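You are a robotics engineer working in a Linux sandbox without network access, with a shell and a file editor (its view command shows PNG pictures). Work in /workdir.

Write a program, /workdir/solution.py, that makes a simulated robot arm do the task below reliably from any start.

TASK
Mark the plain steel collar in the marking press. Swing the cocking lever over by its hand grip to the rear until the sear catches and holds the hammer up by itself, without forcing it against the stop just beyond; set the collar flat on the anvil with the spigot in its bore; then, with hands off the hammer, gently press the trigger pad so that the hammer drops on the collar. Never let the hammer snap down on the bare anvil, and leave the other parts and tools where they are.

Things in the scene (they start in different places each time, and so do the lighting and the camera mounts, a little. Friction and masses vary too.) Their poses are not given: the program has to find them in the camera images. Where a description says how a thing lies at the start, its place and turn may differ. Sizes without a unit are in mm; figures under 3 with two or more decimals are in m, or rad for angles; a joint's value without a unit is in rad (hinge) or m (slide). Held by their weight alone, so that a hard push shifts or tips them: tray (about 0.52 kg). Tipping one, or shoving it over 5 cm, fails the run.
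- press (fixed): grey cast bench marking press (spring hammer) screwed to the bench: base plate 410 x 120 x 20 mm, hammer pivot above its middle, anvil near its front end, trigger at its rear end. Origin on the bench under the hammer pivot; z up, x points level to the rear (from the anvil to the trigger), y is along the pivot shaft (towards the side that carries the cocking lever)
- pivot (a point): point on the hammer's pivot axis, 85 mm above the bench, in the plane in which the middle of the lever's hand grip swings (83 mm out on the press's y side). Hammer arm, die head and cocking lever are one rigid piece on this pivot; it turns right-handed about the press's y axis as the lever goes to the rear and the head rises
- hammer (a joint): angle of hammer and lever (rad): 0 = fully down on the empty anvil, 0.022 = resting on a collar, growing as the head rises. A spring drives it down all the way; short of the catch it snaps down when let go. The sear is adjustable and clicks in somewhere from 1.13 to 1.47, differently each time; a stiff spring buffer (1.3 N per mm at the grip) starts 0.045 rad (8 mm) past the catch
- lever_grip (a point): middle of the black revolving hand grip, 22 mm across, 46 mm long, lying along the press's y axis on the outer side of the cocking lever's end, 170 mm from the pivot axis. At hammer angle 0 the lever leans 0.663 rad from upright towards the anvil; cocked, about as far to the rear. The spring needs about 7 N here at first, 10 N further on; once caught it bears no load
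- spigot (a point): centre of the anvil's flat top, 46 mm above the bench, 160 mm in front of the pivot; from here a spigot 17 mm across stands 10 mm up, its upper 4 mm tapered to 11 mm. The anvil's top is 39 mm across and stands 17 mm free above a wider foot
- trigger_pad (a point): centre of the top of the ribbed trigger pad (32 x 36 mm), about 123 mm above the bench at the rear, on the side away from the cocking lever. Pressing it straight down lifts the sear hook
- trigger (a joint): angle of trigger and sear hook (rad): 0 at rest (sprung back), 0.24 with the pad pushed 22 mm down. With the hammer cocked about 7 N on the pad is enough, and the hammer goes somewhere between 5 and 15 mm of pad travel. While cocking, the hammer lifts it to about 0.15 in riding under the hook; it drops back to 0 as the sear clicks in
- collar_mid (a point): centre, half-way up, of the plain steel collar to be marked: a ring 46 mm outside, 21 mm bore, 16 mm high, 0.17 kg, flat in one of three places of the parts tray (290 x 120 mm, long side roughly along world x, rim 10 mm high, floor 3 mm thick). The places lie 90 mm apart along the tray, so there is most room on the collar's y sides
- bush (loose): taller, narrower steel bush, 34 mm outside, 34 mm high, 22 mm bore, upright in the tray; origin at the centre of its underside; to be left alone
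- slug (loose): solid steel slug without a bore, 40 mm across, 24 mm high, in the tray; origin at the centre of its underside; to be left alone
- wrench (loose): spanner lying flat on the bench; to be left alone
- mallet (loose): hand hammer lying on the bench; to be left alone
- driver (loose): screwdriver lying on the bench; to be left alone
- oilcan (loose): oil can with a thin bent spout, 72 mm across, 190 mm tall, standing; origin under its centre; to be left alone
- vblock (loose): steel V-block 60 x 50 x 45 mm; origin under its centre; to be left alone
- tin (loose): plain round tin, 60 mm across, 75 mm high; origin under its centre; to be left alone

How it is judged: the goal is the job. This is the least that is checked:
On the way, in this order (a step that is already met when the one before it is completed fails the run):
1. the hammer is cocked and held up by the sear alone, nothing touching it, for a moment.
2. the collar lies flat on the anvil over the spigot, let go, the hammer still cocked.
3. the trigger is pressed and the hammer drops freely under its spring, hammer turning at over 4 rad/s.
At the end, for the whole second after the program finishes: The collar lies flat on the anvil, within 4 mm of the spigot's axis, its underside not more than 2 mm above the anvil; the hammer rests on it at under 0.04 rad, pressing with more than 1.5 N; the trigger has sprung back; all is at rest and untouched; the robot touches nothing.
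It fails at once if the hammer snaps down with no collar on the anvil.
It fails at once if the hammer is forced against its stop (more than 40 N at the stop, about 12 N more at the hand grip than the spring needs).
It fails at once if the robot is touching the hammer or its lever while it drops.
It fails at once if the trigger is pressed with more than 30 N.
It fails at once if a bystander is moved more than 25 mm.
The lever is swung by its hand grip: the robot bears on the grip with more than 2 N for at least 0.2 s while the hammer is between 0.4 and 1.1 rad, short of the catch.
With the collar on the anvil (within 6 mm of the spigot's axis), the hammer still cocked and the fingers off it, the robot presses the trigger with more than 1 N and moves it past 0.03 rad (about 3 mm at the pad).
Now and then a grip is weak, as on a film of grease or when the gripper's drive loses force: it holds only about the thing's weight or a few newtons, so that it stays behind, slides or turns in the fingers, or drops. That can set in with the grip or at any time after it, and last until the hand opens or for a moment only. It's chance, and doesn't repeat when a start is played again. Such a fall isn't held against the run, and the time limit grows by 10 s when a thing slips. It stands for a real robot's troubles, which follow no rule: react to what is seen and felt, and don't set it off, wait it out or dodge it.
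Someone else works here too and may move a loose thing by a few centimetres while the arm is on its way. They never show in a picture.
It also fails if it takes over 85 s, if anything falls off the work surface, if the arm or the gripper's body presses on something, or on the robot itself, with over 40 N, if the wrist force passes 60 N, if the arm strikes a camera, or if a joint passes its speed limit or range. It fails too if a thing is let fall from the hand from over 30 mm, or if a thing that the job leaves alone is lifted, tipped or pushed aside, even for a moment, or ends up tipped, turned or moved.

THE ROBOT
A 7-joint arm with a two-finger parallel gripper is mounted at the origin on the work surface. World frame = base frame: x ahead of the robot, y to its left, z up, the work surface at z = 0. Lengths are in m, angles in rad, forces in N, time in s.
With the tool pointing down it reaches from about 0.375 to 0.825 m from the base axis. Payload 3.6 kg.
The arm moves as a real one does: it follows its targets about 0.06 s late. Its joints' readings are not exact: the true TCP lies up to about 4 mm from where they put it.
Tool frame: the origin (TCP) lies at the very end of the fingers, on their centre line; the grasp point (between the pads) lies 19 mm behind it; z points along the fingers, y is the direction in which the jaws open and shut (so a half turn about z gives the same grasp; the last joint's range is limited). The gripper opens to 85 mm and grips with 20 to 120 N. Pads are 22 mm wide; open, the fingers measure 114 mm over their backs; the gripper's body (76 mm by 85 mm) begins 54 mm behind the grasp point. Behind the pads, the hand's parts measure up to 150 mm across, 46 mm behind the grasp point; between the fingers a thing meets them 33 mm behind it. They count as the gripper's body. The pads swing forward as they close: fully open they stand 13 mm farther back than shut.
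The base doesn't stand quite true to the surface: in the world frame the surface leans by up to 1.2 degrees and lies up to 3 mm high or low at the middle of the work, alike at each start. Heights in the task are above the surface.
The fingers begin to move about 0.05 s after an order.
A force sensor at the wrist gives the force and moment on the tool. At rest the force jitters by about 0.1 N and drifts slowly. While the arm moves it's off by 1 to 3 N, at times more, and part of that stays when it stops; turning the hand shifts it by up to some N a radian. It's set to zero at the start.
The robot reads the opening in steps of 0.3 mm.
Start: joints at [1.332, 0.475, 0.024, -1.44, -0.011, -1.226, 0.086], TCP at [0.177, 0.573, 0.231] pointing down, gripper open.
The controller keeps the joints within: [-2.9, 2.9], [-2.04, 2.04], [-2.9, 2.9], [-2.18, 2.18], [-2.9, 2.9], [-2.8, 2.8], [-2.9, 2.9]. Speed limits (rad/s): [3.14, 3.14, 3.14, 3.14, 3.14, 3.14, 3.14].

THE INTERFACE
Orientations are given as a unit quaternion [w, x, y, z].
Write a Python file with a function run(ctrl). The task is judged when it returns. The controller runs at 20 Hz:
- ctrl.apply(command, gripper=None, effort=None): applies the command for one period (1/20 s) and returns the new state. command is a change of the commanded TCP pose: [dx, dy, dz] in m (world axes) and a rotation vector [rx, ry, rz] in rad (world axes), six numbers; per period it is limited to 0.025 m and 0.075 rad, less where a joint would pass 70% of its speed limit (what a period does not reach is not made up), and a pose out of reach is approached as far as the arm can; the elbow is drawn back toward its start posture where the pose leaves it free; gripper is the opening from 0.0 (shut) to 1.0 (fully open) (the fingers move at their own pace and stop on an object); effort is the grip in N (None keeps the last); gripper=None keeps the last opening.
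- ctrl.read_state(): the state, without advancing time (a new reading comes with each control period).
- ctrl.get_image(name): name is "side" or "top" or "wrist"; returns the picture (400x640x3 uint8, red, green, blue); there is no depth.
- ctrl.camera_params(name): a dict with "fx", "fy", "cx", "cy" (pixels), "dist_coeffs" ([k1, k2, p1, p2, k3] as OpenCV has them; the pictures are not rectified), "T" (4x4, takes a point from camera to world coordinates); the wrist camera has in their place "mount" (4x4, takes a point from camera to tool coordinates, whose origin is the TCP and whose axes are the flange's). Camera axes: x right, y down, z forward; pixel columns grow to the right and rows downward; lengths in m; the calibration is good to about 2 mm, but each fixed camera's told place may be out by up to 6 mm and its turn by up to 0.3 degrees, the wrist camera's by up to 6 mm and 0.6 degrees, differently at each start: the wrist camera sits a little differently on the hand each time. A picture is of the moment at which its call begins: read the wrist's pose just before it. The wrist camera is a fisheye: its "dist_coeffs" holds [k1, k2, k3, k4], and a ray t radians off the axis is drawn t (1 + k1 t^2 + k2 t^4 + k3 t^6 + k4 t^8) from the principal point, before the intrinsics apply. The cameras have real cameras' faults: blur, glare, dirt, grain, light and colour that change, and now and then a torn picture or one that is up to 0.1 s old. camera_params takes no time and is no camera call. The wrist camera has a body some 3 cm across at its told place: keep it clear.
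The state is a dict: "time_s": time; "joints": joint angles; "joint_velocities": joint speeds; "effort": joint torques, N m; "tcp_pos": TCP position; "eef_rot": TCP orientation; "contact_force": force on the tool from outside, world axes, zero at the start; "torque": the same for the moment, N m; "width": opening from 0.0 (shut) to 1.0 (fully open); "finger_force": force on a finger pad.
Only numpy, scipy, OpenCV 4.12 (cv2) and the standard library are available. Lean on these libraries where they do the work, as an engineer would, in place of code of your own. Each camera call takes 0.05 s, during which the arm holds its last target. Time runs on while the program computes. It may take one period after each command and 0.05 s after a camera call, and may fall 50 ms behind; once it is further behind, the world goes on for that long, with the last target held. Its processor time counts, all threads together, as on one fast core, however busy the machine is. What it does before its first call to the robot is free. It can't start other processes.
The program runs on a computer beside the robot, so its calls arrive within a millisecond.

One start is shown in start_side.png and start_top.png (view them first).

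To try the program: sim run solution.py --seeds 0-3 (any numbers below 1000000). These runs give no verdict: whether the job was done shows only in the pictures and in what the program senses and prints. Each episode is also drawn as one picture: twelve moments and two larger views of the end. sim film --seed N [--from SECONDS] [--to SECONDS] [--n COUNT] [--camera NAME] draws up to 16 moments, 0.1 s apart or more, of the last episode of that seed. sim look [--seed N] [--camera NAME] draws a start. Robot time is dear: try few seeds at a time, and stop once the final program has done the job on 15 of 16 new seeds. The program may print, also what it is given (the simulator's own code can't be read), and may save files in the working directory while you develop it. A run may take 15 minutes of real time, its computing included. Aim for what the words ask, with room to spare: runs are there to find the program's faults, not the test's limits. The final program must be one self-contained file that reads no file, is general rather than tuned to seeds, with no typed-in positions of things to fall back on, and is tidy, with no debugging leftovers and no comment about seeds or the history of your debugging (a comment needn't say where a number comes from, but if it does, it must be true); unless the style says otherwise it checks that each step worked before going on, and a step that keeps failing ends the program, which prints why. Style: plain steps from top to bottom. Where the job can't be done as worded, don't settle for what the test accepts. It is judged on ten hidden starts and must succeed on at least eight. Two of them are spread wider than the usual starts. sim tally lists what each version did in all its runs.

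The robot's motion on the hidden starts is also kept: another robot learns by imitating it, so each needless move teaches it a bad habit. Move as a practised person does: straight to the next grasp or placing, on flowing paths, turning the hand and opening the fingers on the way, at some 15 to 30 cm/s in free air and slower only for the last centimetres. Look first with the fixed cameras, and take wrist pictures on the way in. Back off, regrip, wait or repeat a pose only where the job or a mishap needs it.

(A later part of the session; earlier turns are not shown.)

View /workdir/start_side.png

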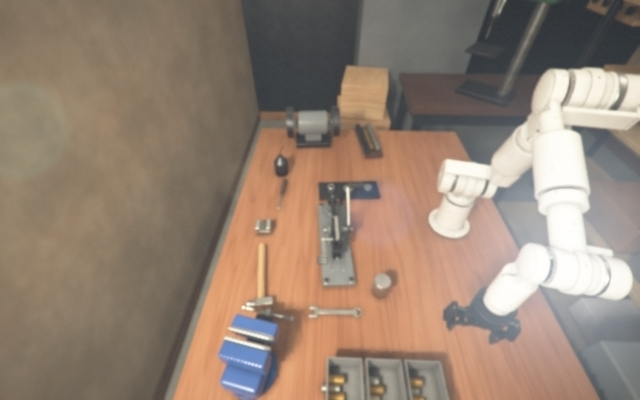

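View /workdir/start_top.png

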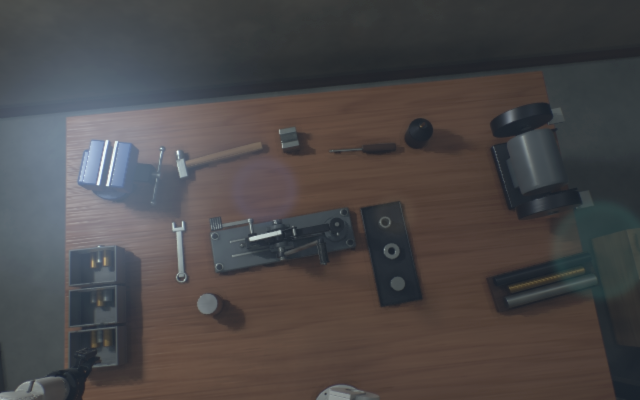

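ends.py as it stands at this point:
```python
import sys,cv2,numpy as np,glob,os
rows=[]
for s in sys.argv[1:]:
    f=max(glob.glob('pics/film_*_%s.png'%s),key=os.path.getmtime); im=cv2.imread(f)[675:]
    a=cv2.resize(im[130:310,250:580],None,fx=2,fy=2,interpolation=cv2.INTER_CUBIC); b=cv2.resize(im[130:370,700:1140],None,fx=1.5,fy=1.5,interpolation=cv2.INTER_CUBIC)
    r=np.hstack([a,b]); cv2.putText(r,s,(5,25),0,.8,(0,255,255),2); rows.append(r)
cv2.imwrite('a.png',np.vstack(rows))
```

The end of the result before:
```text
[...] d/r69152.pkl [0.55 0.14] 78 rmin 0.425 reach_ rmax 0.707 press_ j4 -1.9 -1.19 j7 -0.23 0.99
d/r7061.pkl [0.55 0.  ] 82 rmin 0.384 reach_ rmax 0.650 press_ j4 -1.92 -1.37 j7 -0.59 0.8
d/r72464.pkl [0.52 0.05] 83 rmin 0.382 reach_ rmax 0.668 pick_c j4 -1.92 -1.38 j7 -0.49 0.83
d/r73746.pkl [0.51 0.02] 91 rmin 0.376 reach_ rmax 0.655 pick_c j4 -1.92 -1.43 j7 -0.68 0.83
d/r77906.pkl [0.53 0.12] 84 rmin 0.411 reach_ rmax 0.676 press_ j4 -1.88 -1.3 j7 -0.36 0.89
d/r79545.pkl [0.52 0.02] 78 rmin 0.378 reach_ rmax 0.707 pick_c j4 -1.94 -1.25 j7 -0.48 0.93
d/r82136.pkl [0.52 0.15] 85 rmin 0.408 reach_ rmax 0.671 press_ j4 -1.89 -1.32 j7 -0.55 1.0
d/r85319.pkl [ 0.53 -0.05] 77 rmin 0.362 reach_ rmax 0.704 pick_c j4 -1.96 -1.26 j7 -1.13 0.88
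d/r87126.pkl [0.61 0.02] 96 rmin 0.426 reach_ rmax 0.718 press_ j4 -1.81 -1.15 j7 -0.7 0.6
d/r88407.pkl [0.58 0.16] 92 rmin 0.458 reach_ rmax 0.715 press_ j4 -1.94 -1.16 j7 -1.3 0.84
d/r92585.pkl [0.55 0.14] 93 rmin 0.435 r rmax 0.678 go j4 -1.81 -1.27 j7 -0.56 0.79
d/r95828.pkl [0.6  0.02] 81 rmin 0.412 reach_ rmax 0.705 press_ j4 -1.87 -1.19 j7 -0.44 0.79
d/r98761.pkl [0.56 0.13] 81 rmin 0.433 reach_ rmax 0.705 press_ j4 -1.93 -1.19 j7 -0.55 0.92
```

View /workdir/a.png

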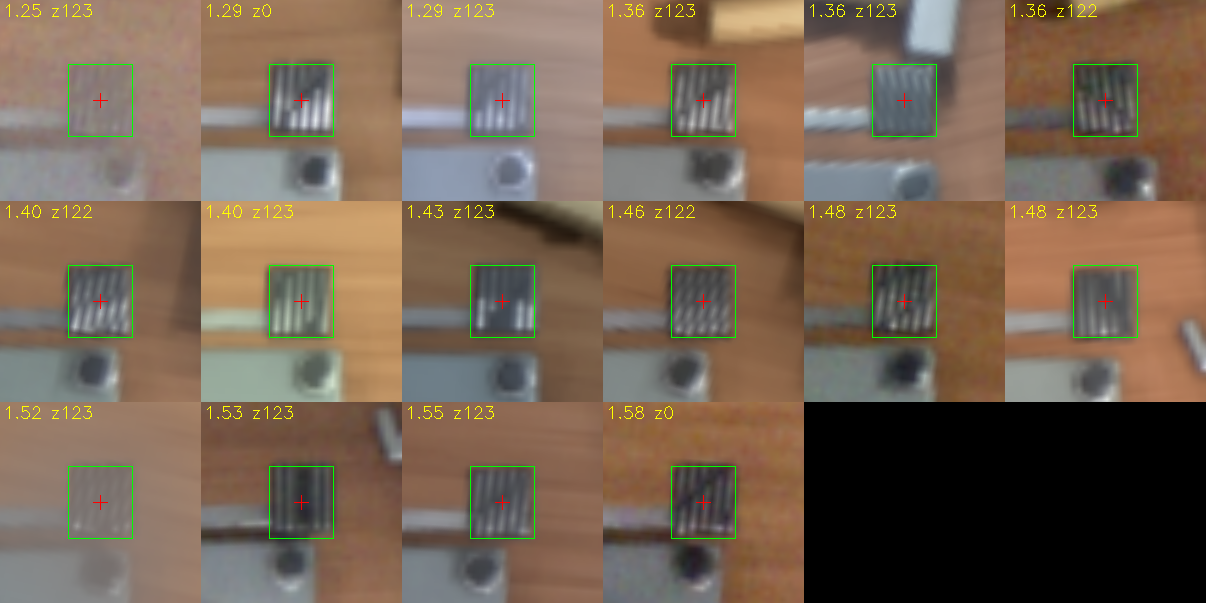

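```bash
cd /workdir && sim run solution.py --seeds 400-407 | grep -v drawn; sim tally | tail -1; python ends.py 400 401 402 403; cp a.png b.png; python ends.py 404 405 406 407
```

View /workdir/b.png

View /workdir/a.png

```text
seed 400: ran (21.46 s, 0.16 s of it while the program computed)
  peaks (forces smoothed over 0.04 s; joint_speed as a share of its limit): {'wrist_N': 15.04, 'joint_speed': 0.37}
  printed:
    The collar is marked.
seed 401: ran (21.88 s, 0.18 s of it while the program computed)
  peaks (forces smoothed over 0.04 s; joint_speed as a share of its limit): {'wrist_N': 14.62, 'joint_speed': 0.45}
  printed:
    The collar is marked.
seed 402: ran (21.41 s, 0.16 s of it while the program computed)
  peaks (forces smoothed over 0.04 s; joint_speed as a share of its limit): {'wrist_N': 16.94, 'joint_speed': 0.38}
  printed:
    The collar is marked.
seed 403: ran (21.63 s, 0.18 s of it while the program computed)
  peaks (forces smoothed over 0.04 s; joint_speed as a share of its limit): {'wrist_N': 16.62, 'joint_speed': 0.42}
  printed:
    The collar is marked.
seed 404: ran (21.61 s, 0.16 s of it while the program computed)
  peaks (forces smoothed over 0.04 s; joint_speed as a share of its limit): {'wrist_N': 16.29, 'joint_speed': 0.36}
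  printed:
    The collar is marked.
seed 405: ran (21.59 s, 0.14 s of it while the program computed)
  peaks (forces smoothed over 0.04 s; joint_speed as a share of its limit): {'wrist_N': 15.93, 'joint_speed': 0.37}
  printed:
    The collar is marked.
seed 406: ran (21.81 s, 0.16 s of it while the program computed)
  peaks (forces smoothed over 0.04 s; joint_speed as a share of its limit): {'wrist_N': 15.82, 'joint_speed': 0.36}
  printed:
    The collar is marked.
seed 407: ran (21.22 s, 0.17 s of it while the program computed)
  peaks (forces smoothed over 0.04 s; joint_speed as a share of its limit): {'wrist_N': 14.92, 'joint_speed': 0.48}
  printed:
    The collar is marked.
8 run
version 14, solution.py as it stands: 8 runs, on seeds 400-407; peak wrist force 17 N, highest fall 0 mm, largest shift of a thing to be left alone 0 mm
```

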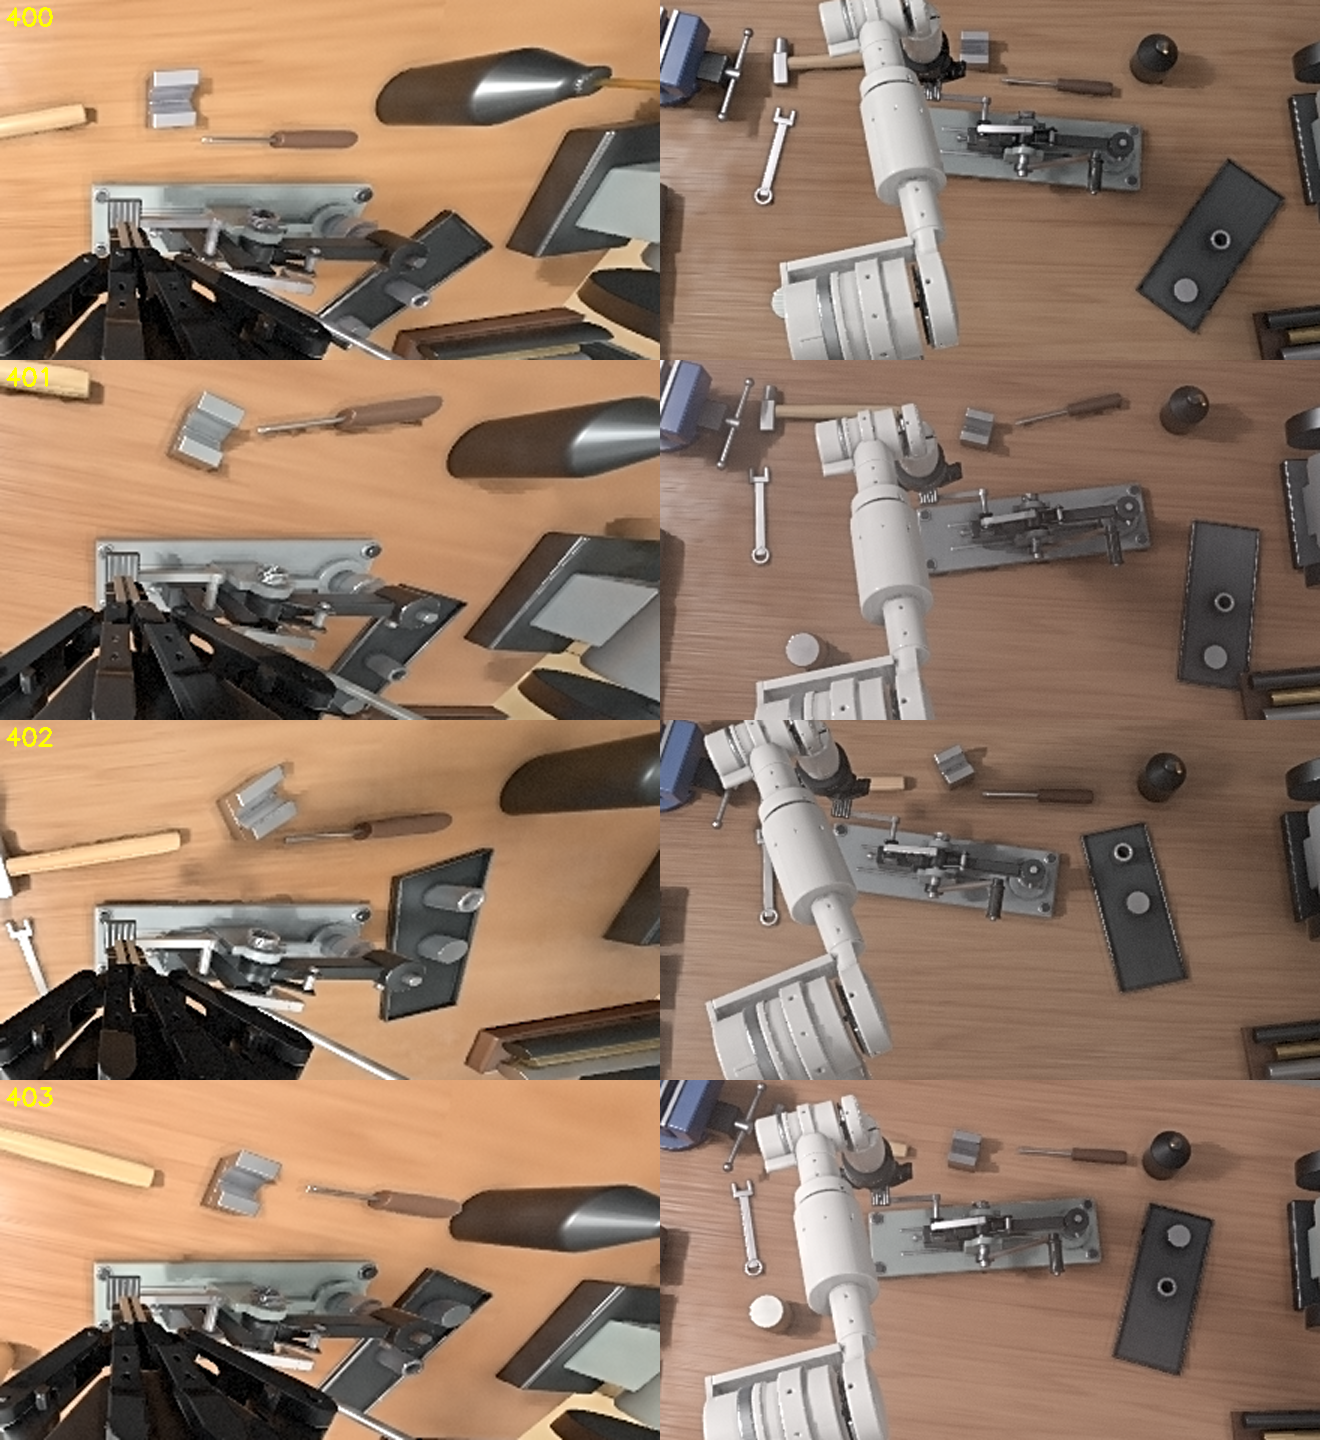

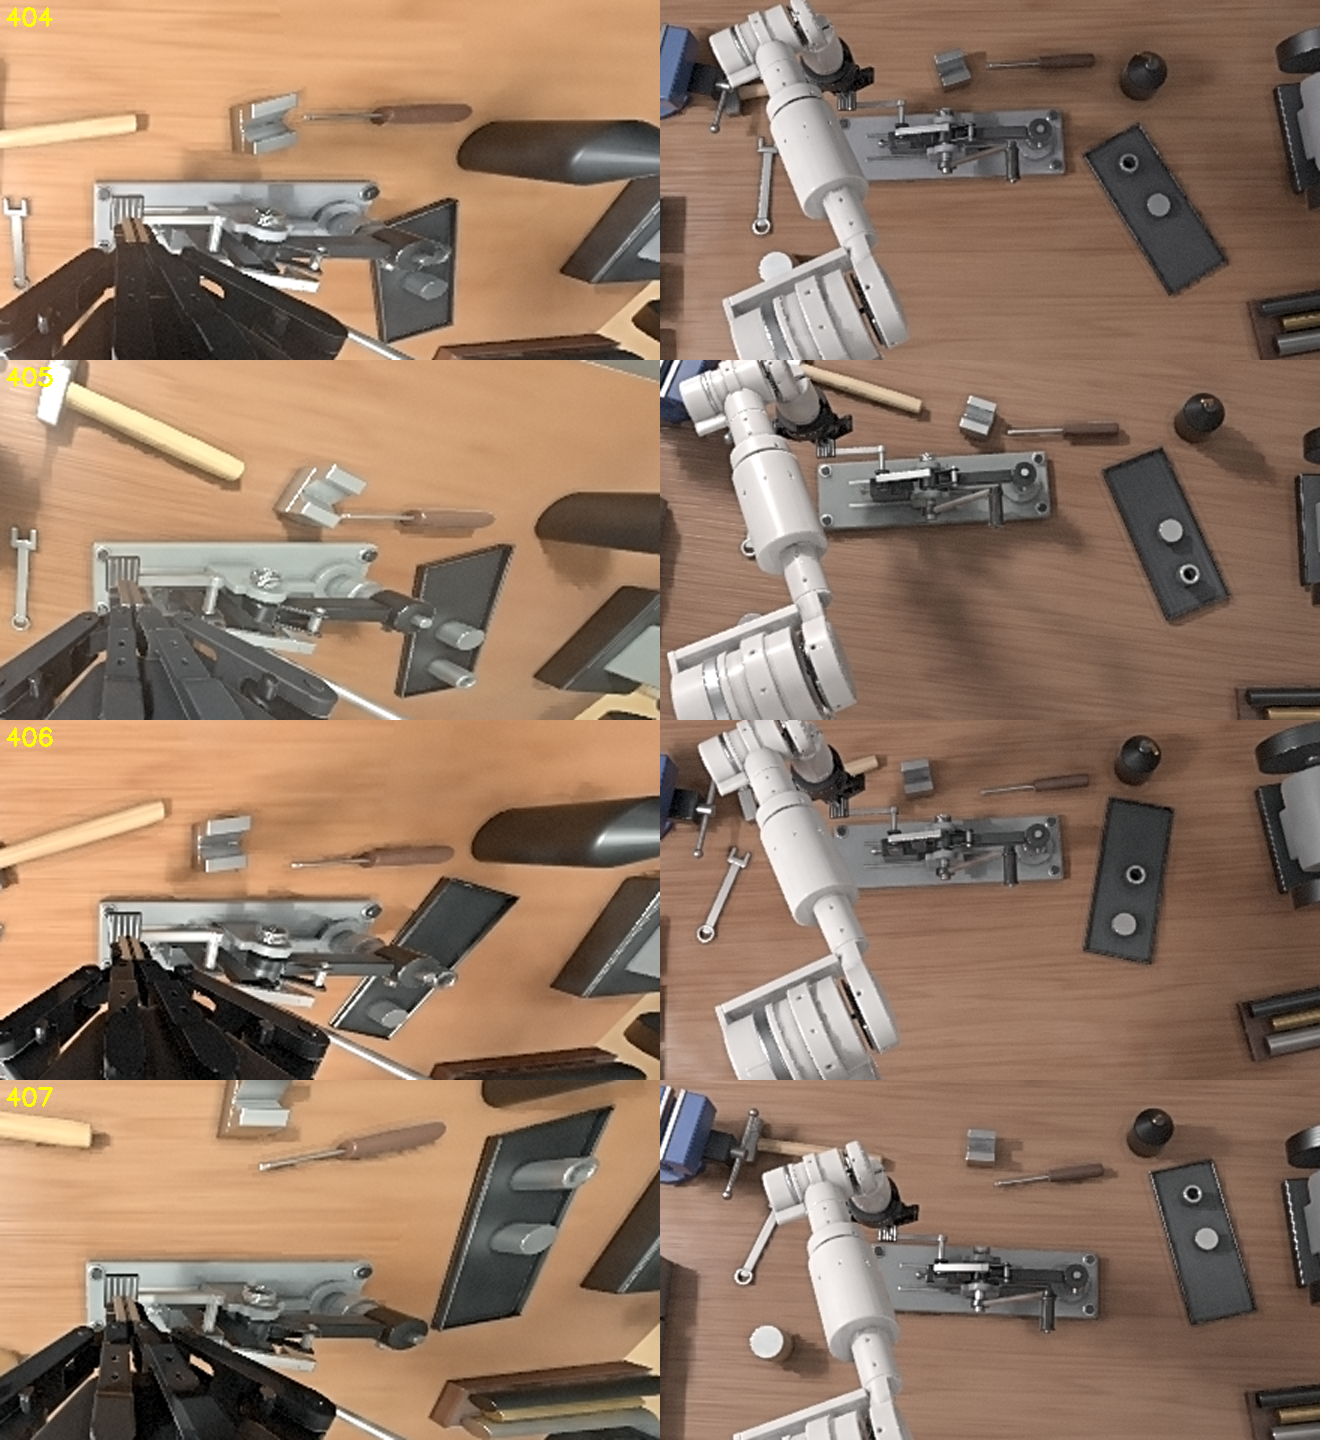

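```bash
cd /workdir && sim run solution.py --seeds 408-415 | grep -v drawn; sim tally | tail -1; python ends.py 408 409 410 411; cp a.png b.png; python ends.py 412 413 414 415
```

View /workdir/b.png

View /workdir/a.png

```text
seed 408: ran (21.55 s, 0.15 s of it while the program computed)
  peaks (forces smoothed over 0.04 s; joint_speed as a share of its limit): {'wrist_N': 16.63, 'joint_speed': 0.45}
  printed:
    The collar is marked.
seed 409: ran (21.41 s, 0.16 s of it while the program computed)
  peaks (forces smoothed over 0.04 s; joint_speed as a share of its limit): {'wrist_N': 17.41, 'joint_speed': 0.49}
  printed:
    The collar is marked.
seed 410: ran (22.02 s, 0.17 s of it while the program computed)
  peaks (forces smoothed over 0.04 s; joint_speed as a share of its limit): {'wrist_N': 16.25, 'joint_speed': 0.35}
  printed:
    The collar is marked.
seed 411: ran (21.7 s, 0.15 s of it while the program computed)
  peaks (forces smoothed over 0.04 s; joint_speed as a share of its limit): {'wrist_N': 14.91, 'joint_speed': 0.59}
  printed:
    The collar is marked.
seed 412: ran (20.56 s, 0.16 s of it while the program computed)
  peaks (forces smoothed over 0.04 s; joint_speed as a share of its limit): {'wrist_N': 18.15, 'joint_speed': 0.42}
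  printed:
    The collar is marked.
seed 413: ran (21.65 s, 0.15 s of it while the program computed)
  peaks (forces smoothed over 0.04 s; joint_speed as a share of its limit): {'wrist_N': 17.74, 'joint_speed': 0.41}
  printed:
    The collar is marked.
seed 414: ran (20.99 s, 0.14 s of it while the program computed)
  peaks (forces smoothed over 0.04 s; joint_speed as a share of its limit): {'wrist_N': 15.68, 'joint_speed': 0.39}
  printed:
    The collar is marked.
seed 415: stopped at 85.00 s: out of time (85.0 s, 0.16 s of it while the program computed)
  peaks (forces smoothed over 0.04 s; joint_speed as a share of its limit): {'wrist_N': 19.82, 'joint_speed': 0.38}
  printed:
    The collar is not on the anvil yet; looking for it again.
    The collar is not on the anvil yet; looking for it again.
    The collar is not on the anvil yet; looking for it again.
8 run
version 14, solution.py as it stands: 16 runs, on seeds 400-415; peak wrist force 20 N, highest fall 1 mm, largest shift of a thing to be left alone 0 mm
```

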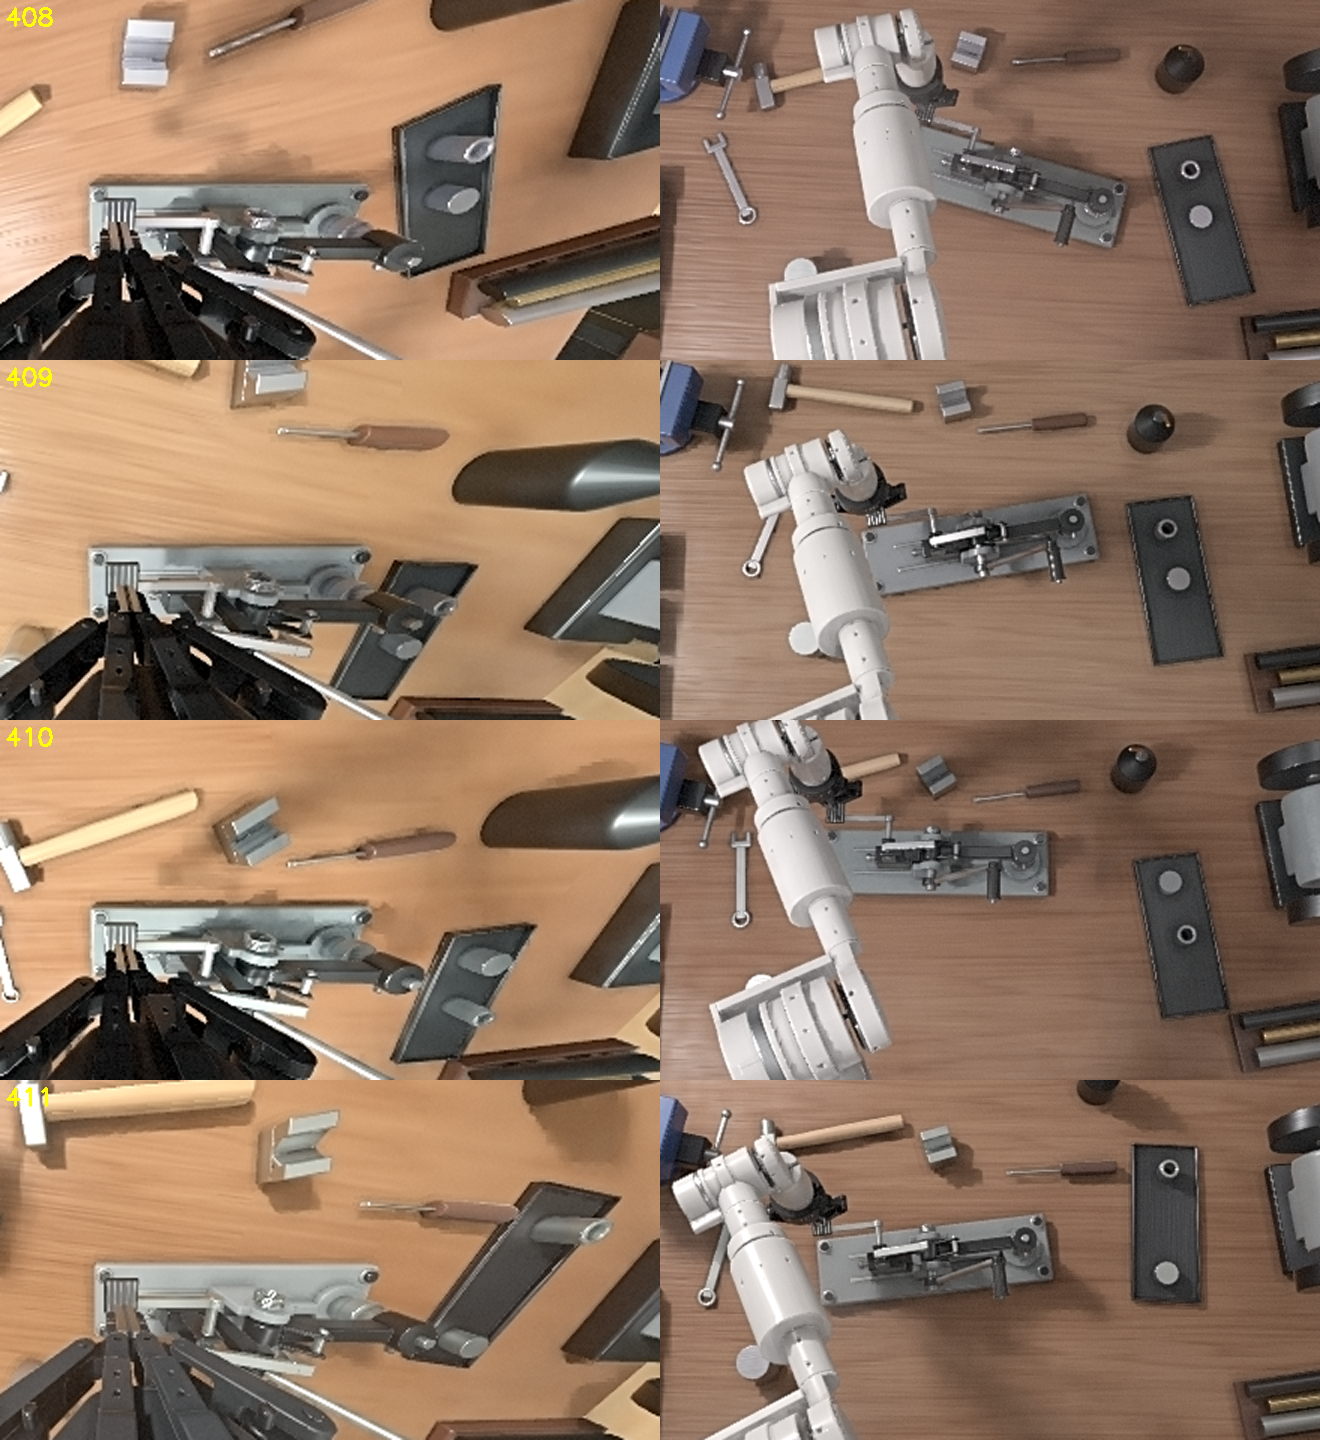

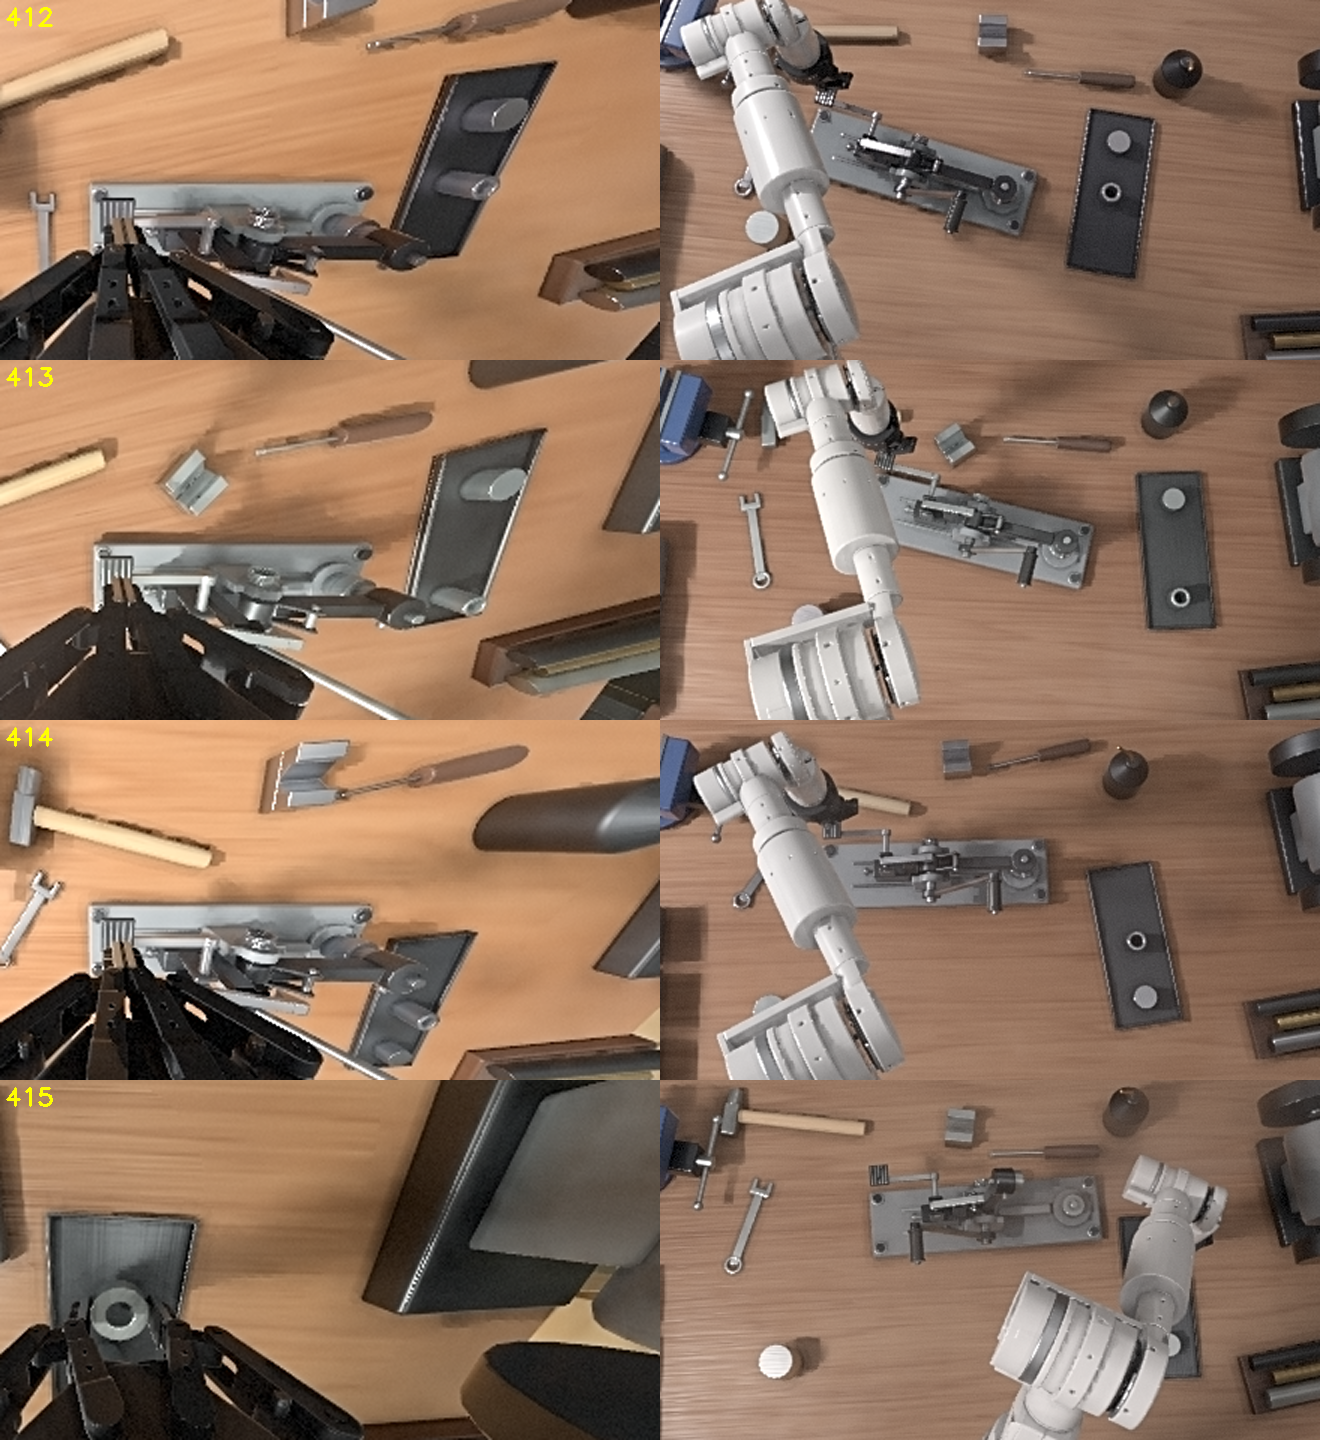

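```bash
cd /workdir && sim film --seed 415 --from 12 --to 30 --n 16 --camera wrist; sim film --seed 415 --from 13.5 --to 17.25 --n 16 --camera wrist
```

```text
picture: /workdir/pics/part_1_415.png
picture: /workdir/pics/part_2_415.png
```

View /workdir/pics/part_1_415.png

View /workdir/pics/part_2_415.png

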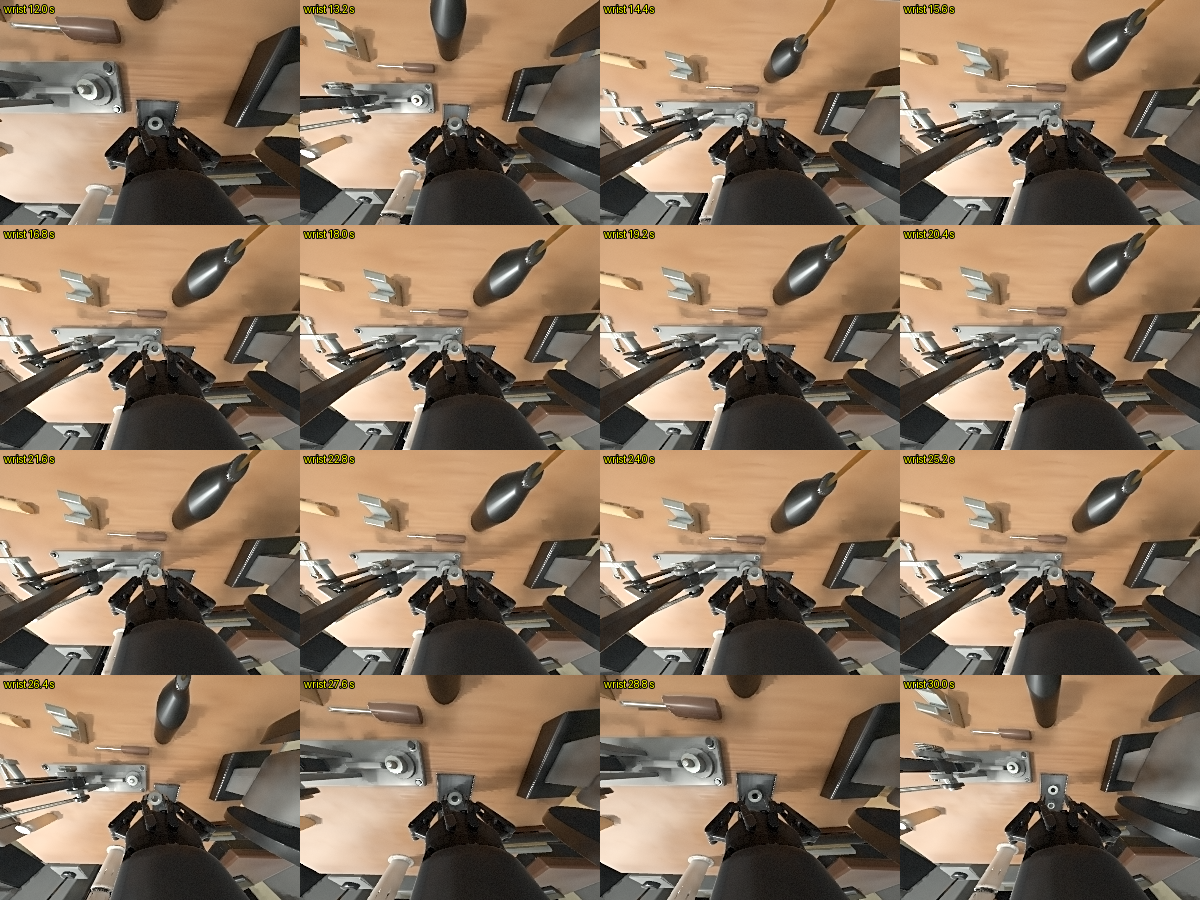

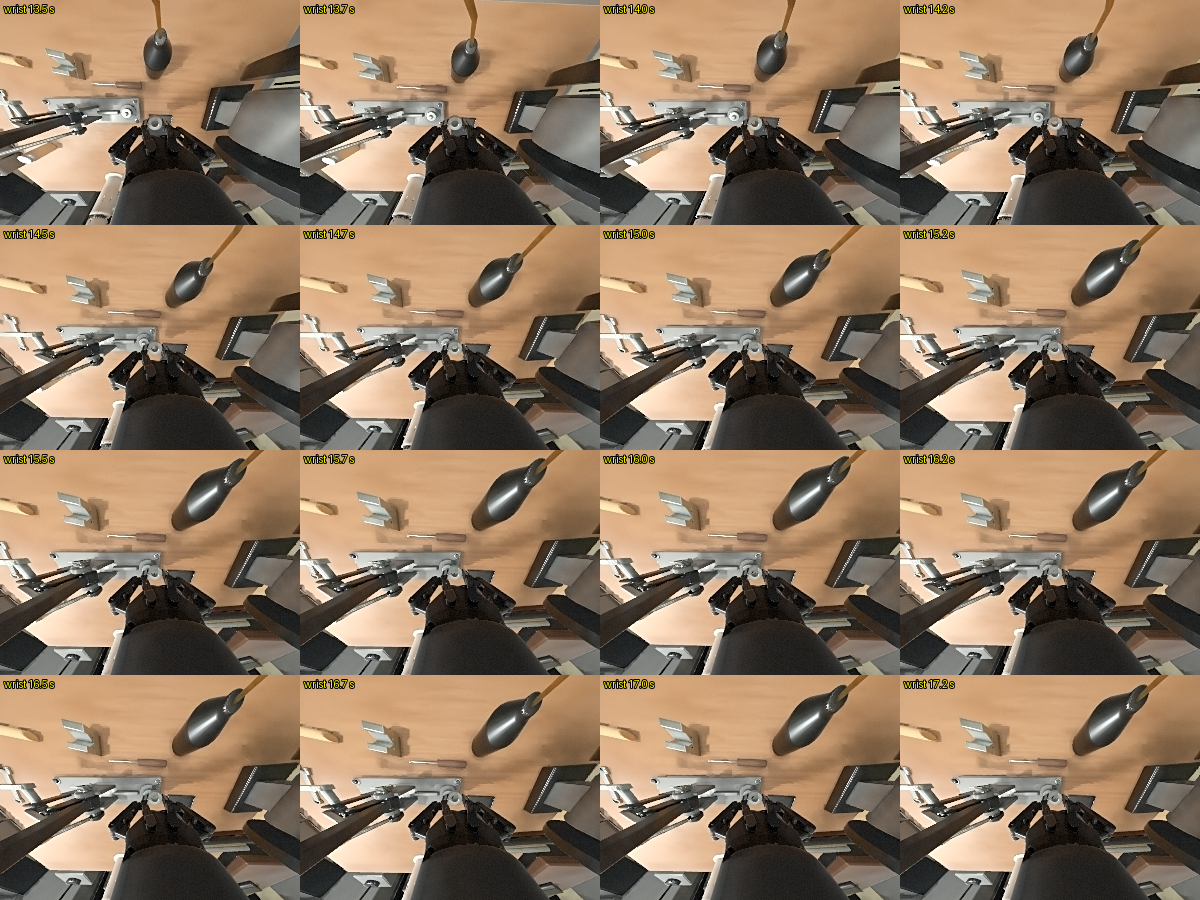

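```bash
cd /workdir && sim film --seed 415 --from 4 --to 16 --n 4 --camera wrist; sim look --seed 415 --camera top; python -m pyflakes solution.py; grep -n -i "seed\|debug\|open(" solution.py; sim tally | tail -2
```

```text
picture: /workdir/pics/part_3_415.png
picture: /workdir/pics/look_26.png
version 13, solution.py: 11 runs, on seeds 300-310; peak wrist force 17 N, highest fall 0 mm, largest shift of a thing to be left alone 0 mm
version 14, solution.py as it stands: 16 runs, on seeds 400-415; peak wrist force 20 N, highest fall 1 mm, largest shift of a thing to be left alone 0 mm
```

View /workdir/pics/part_3_415.png

View /workdir/pics/look_26.png

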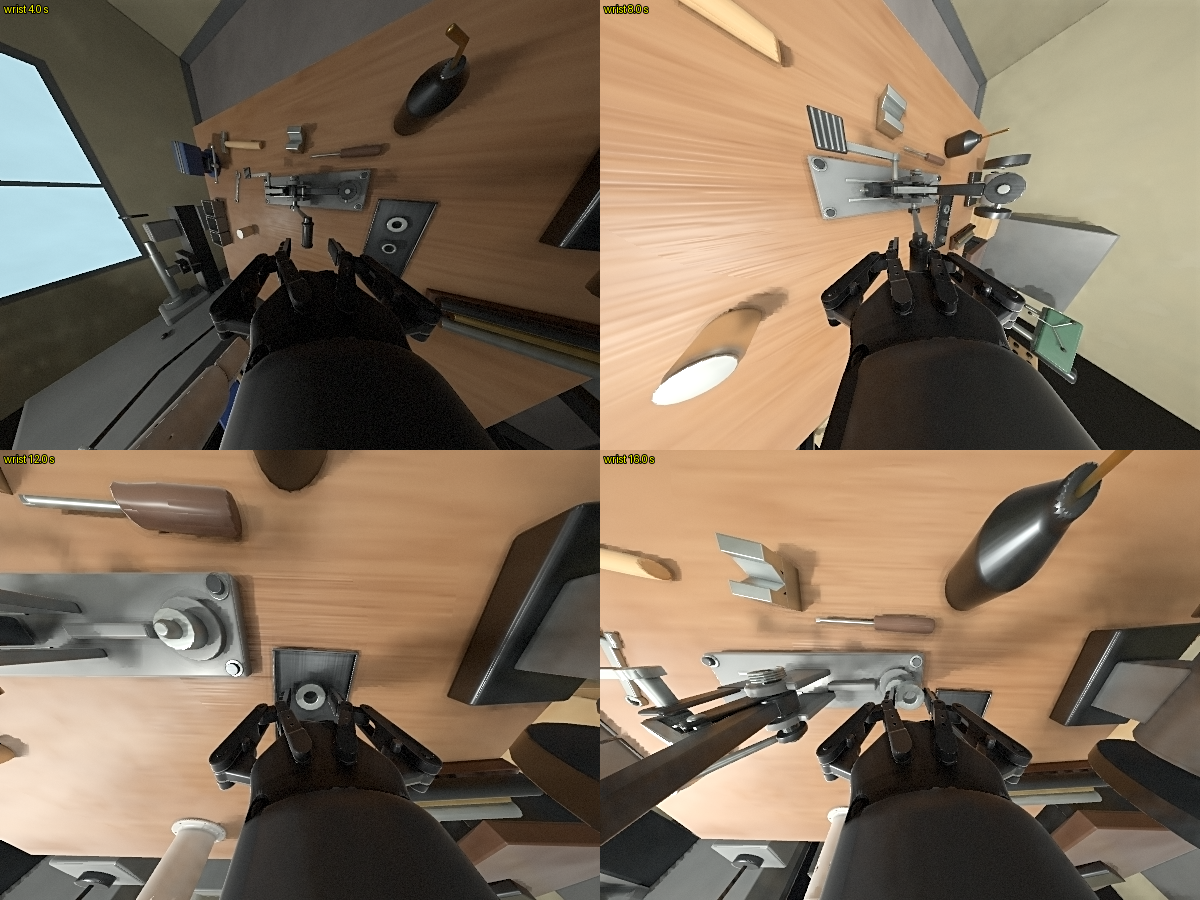

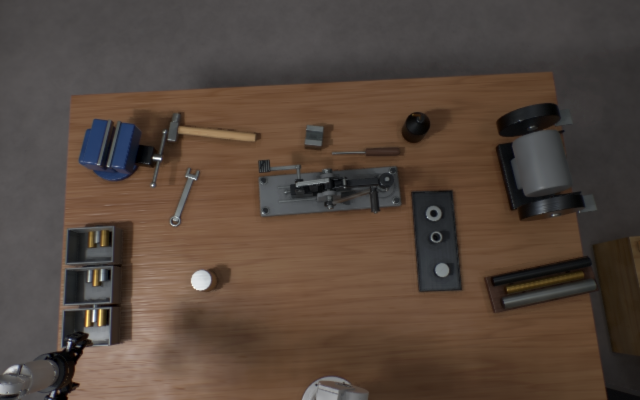

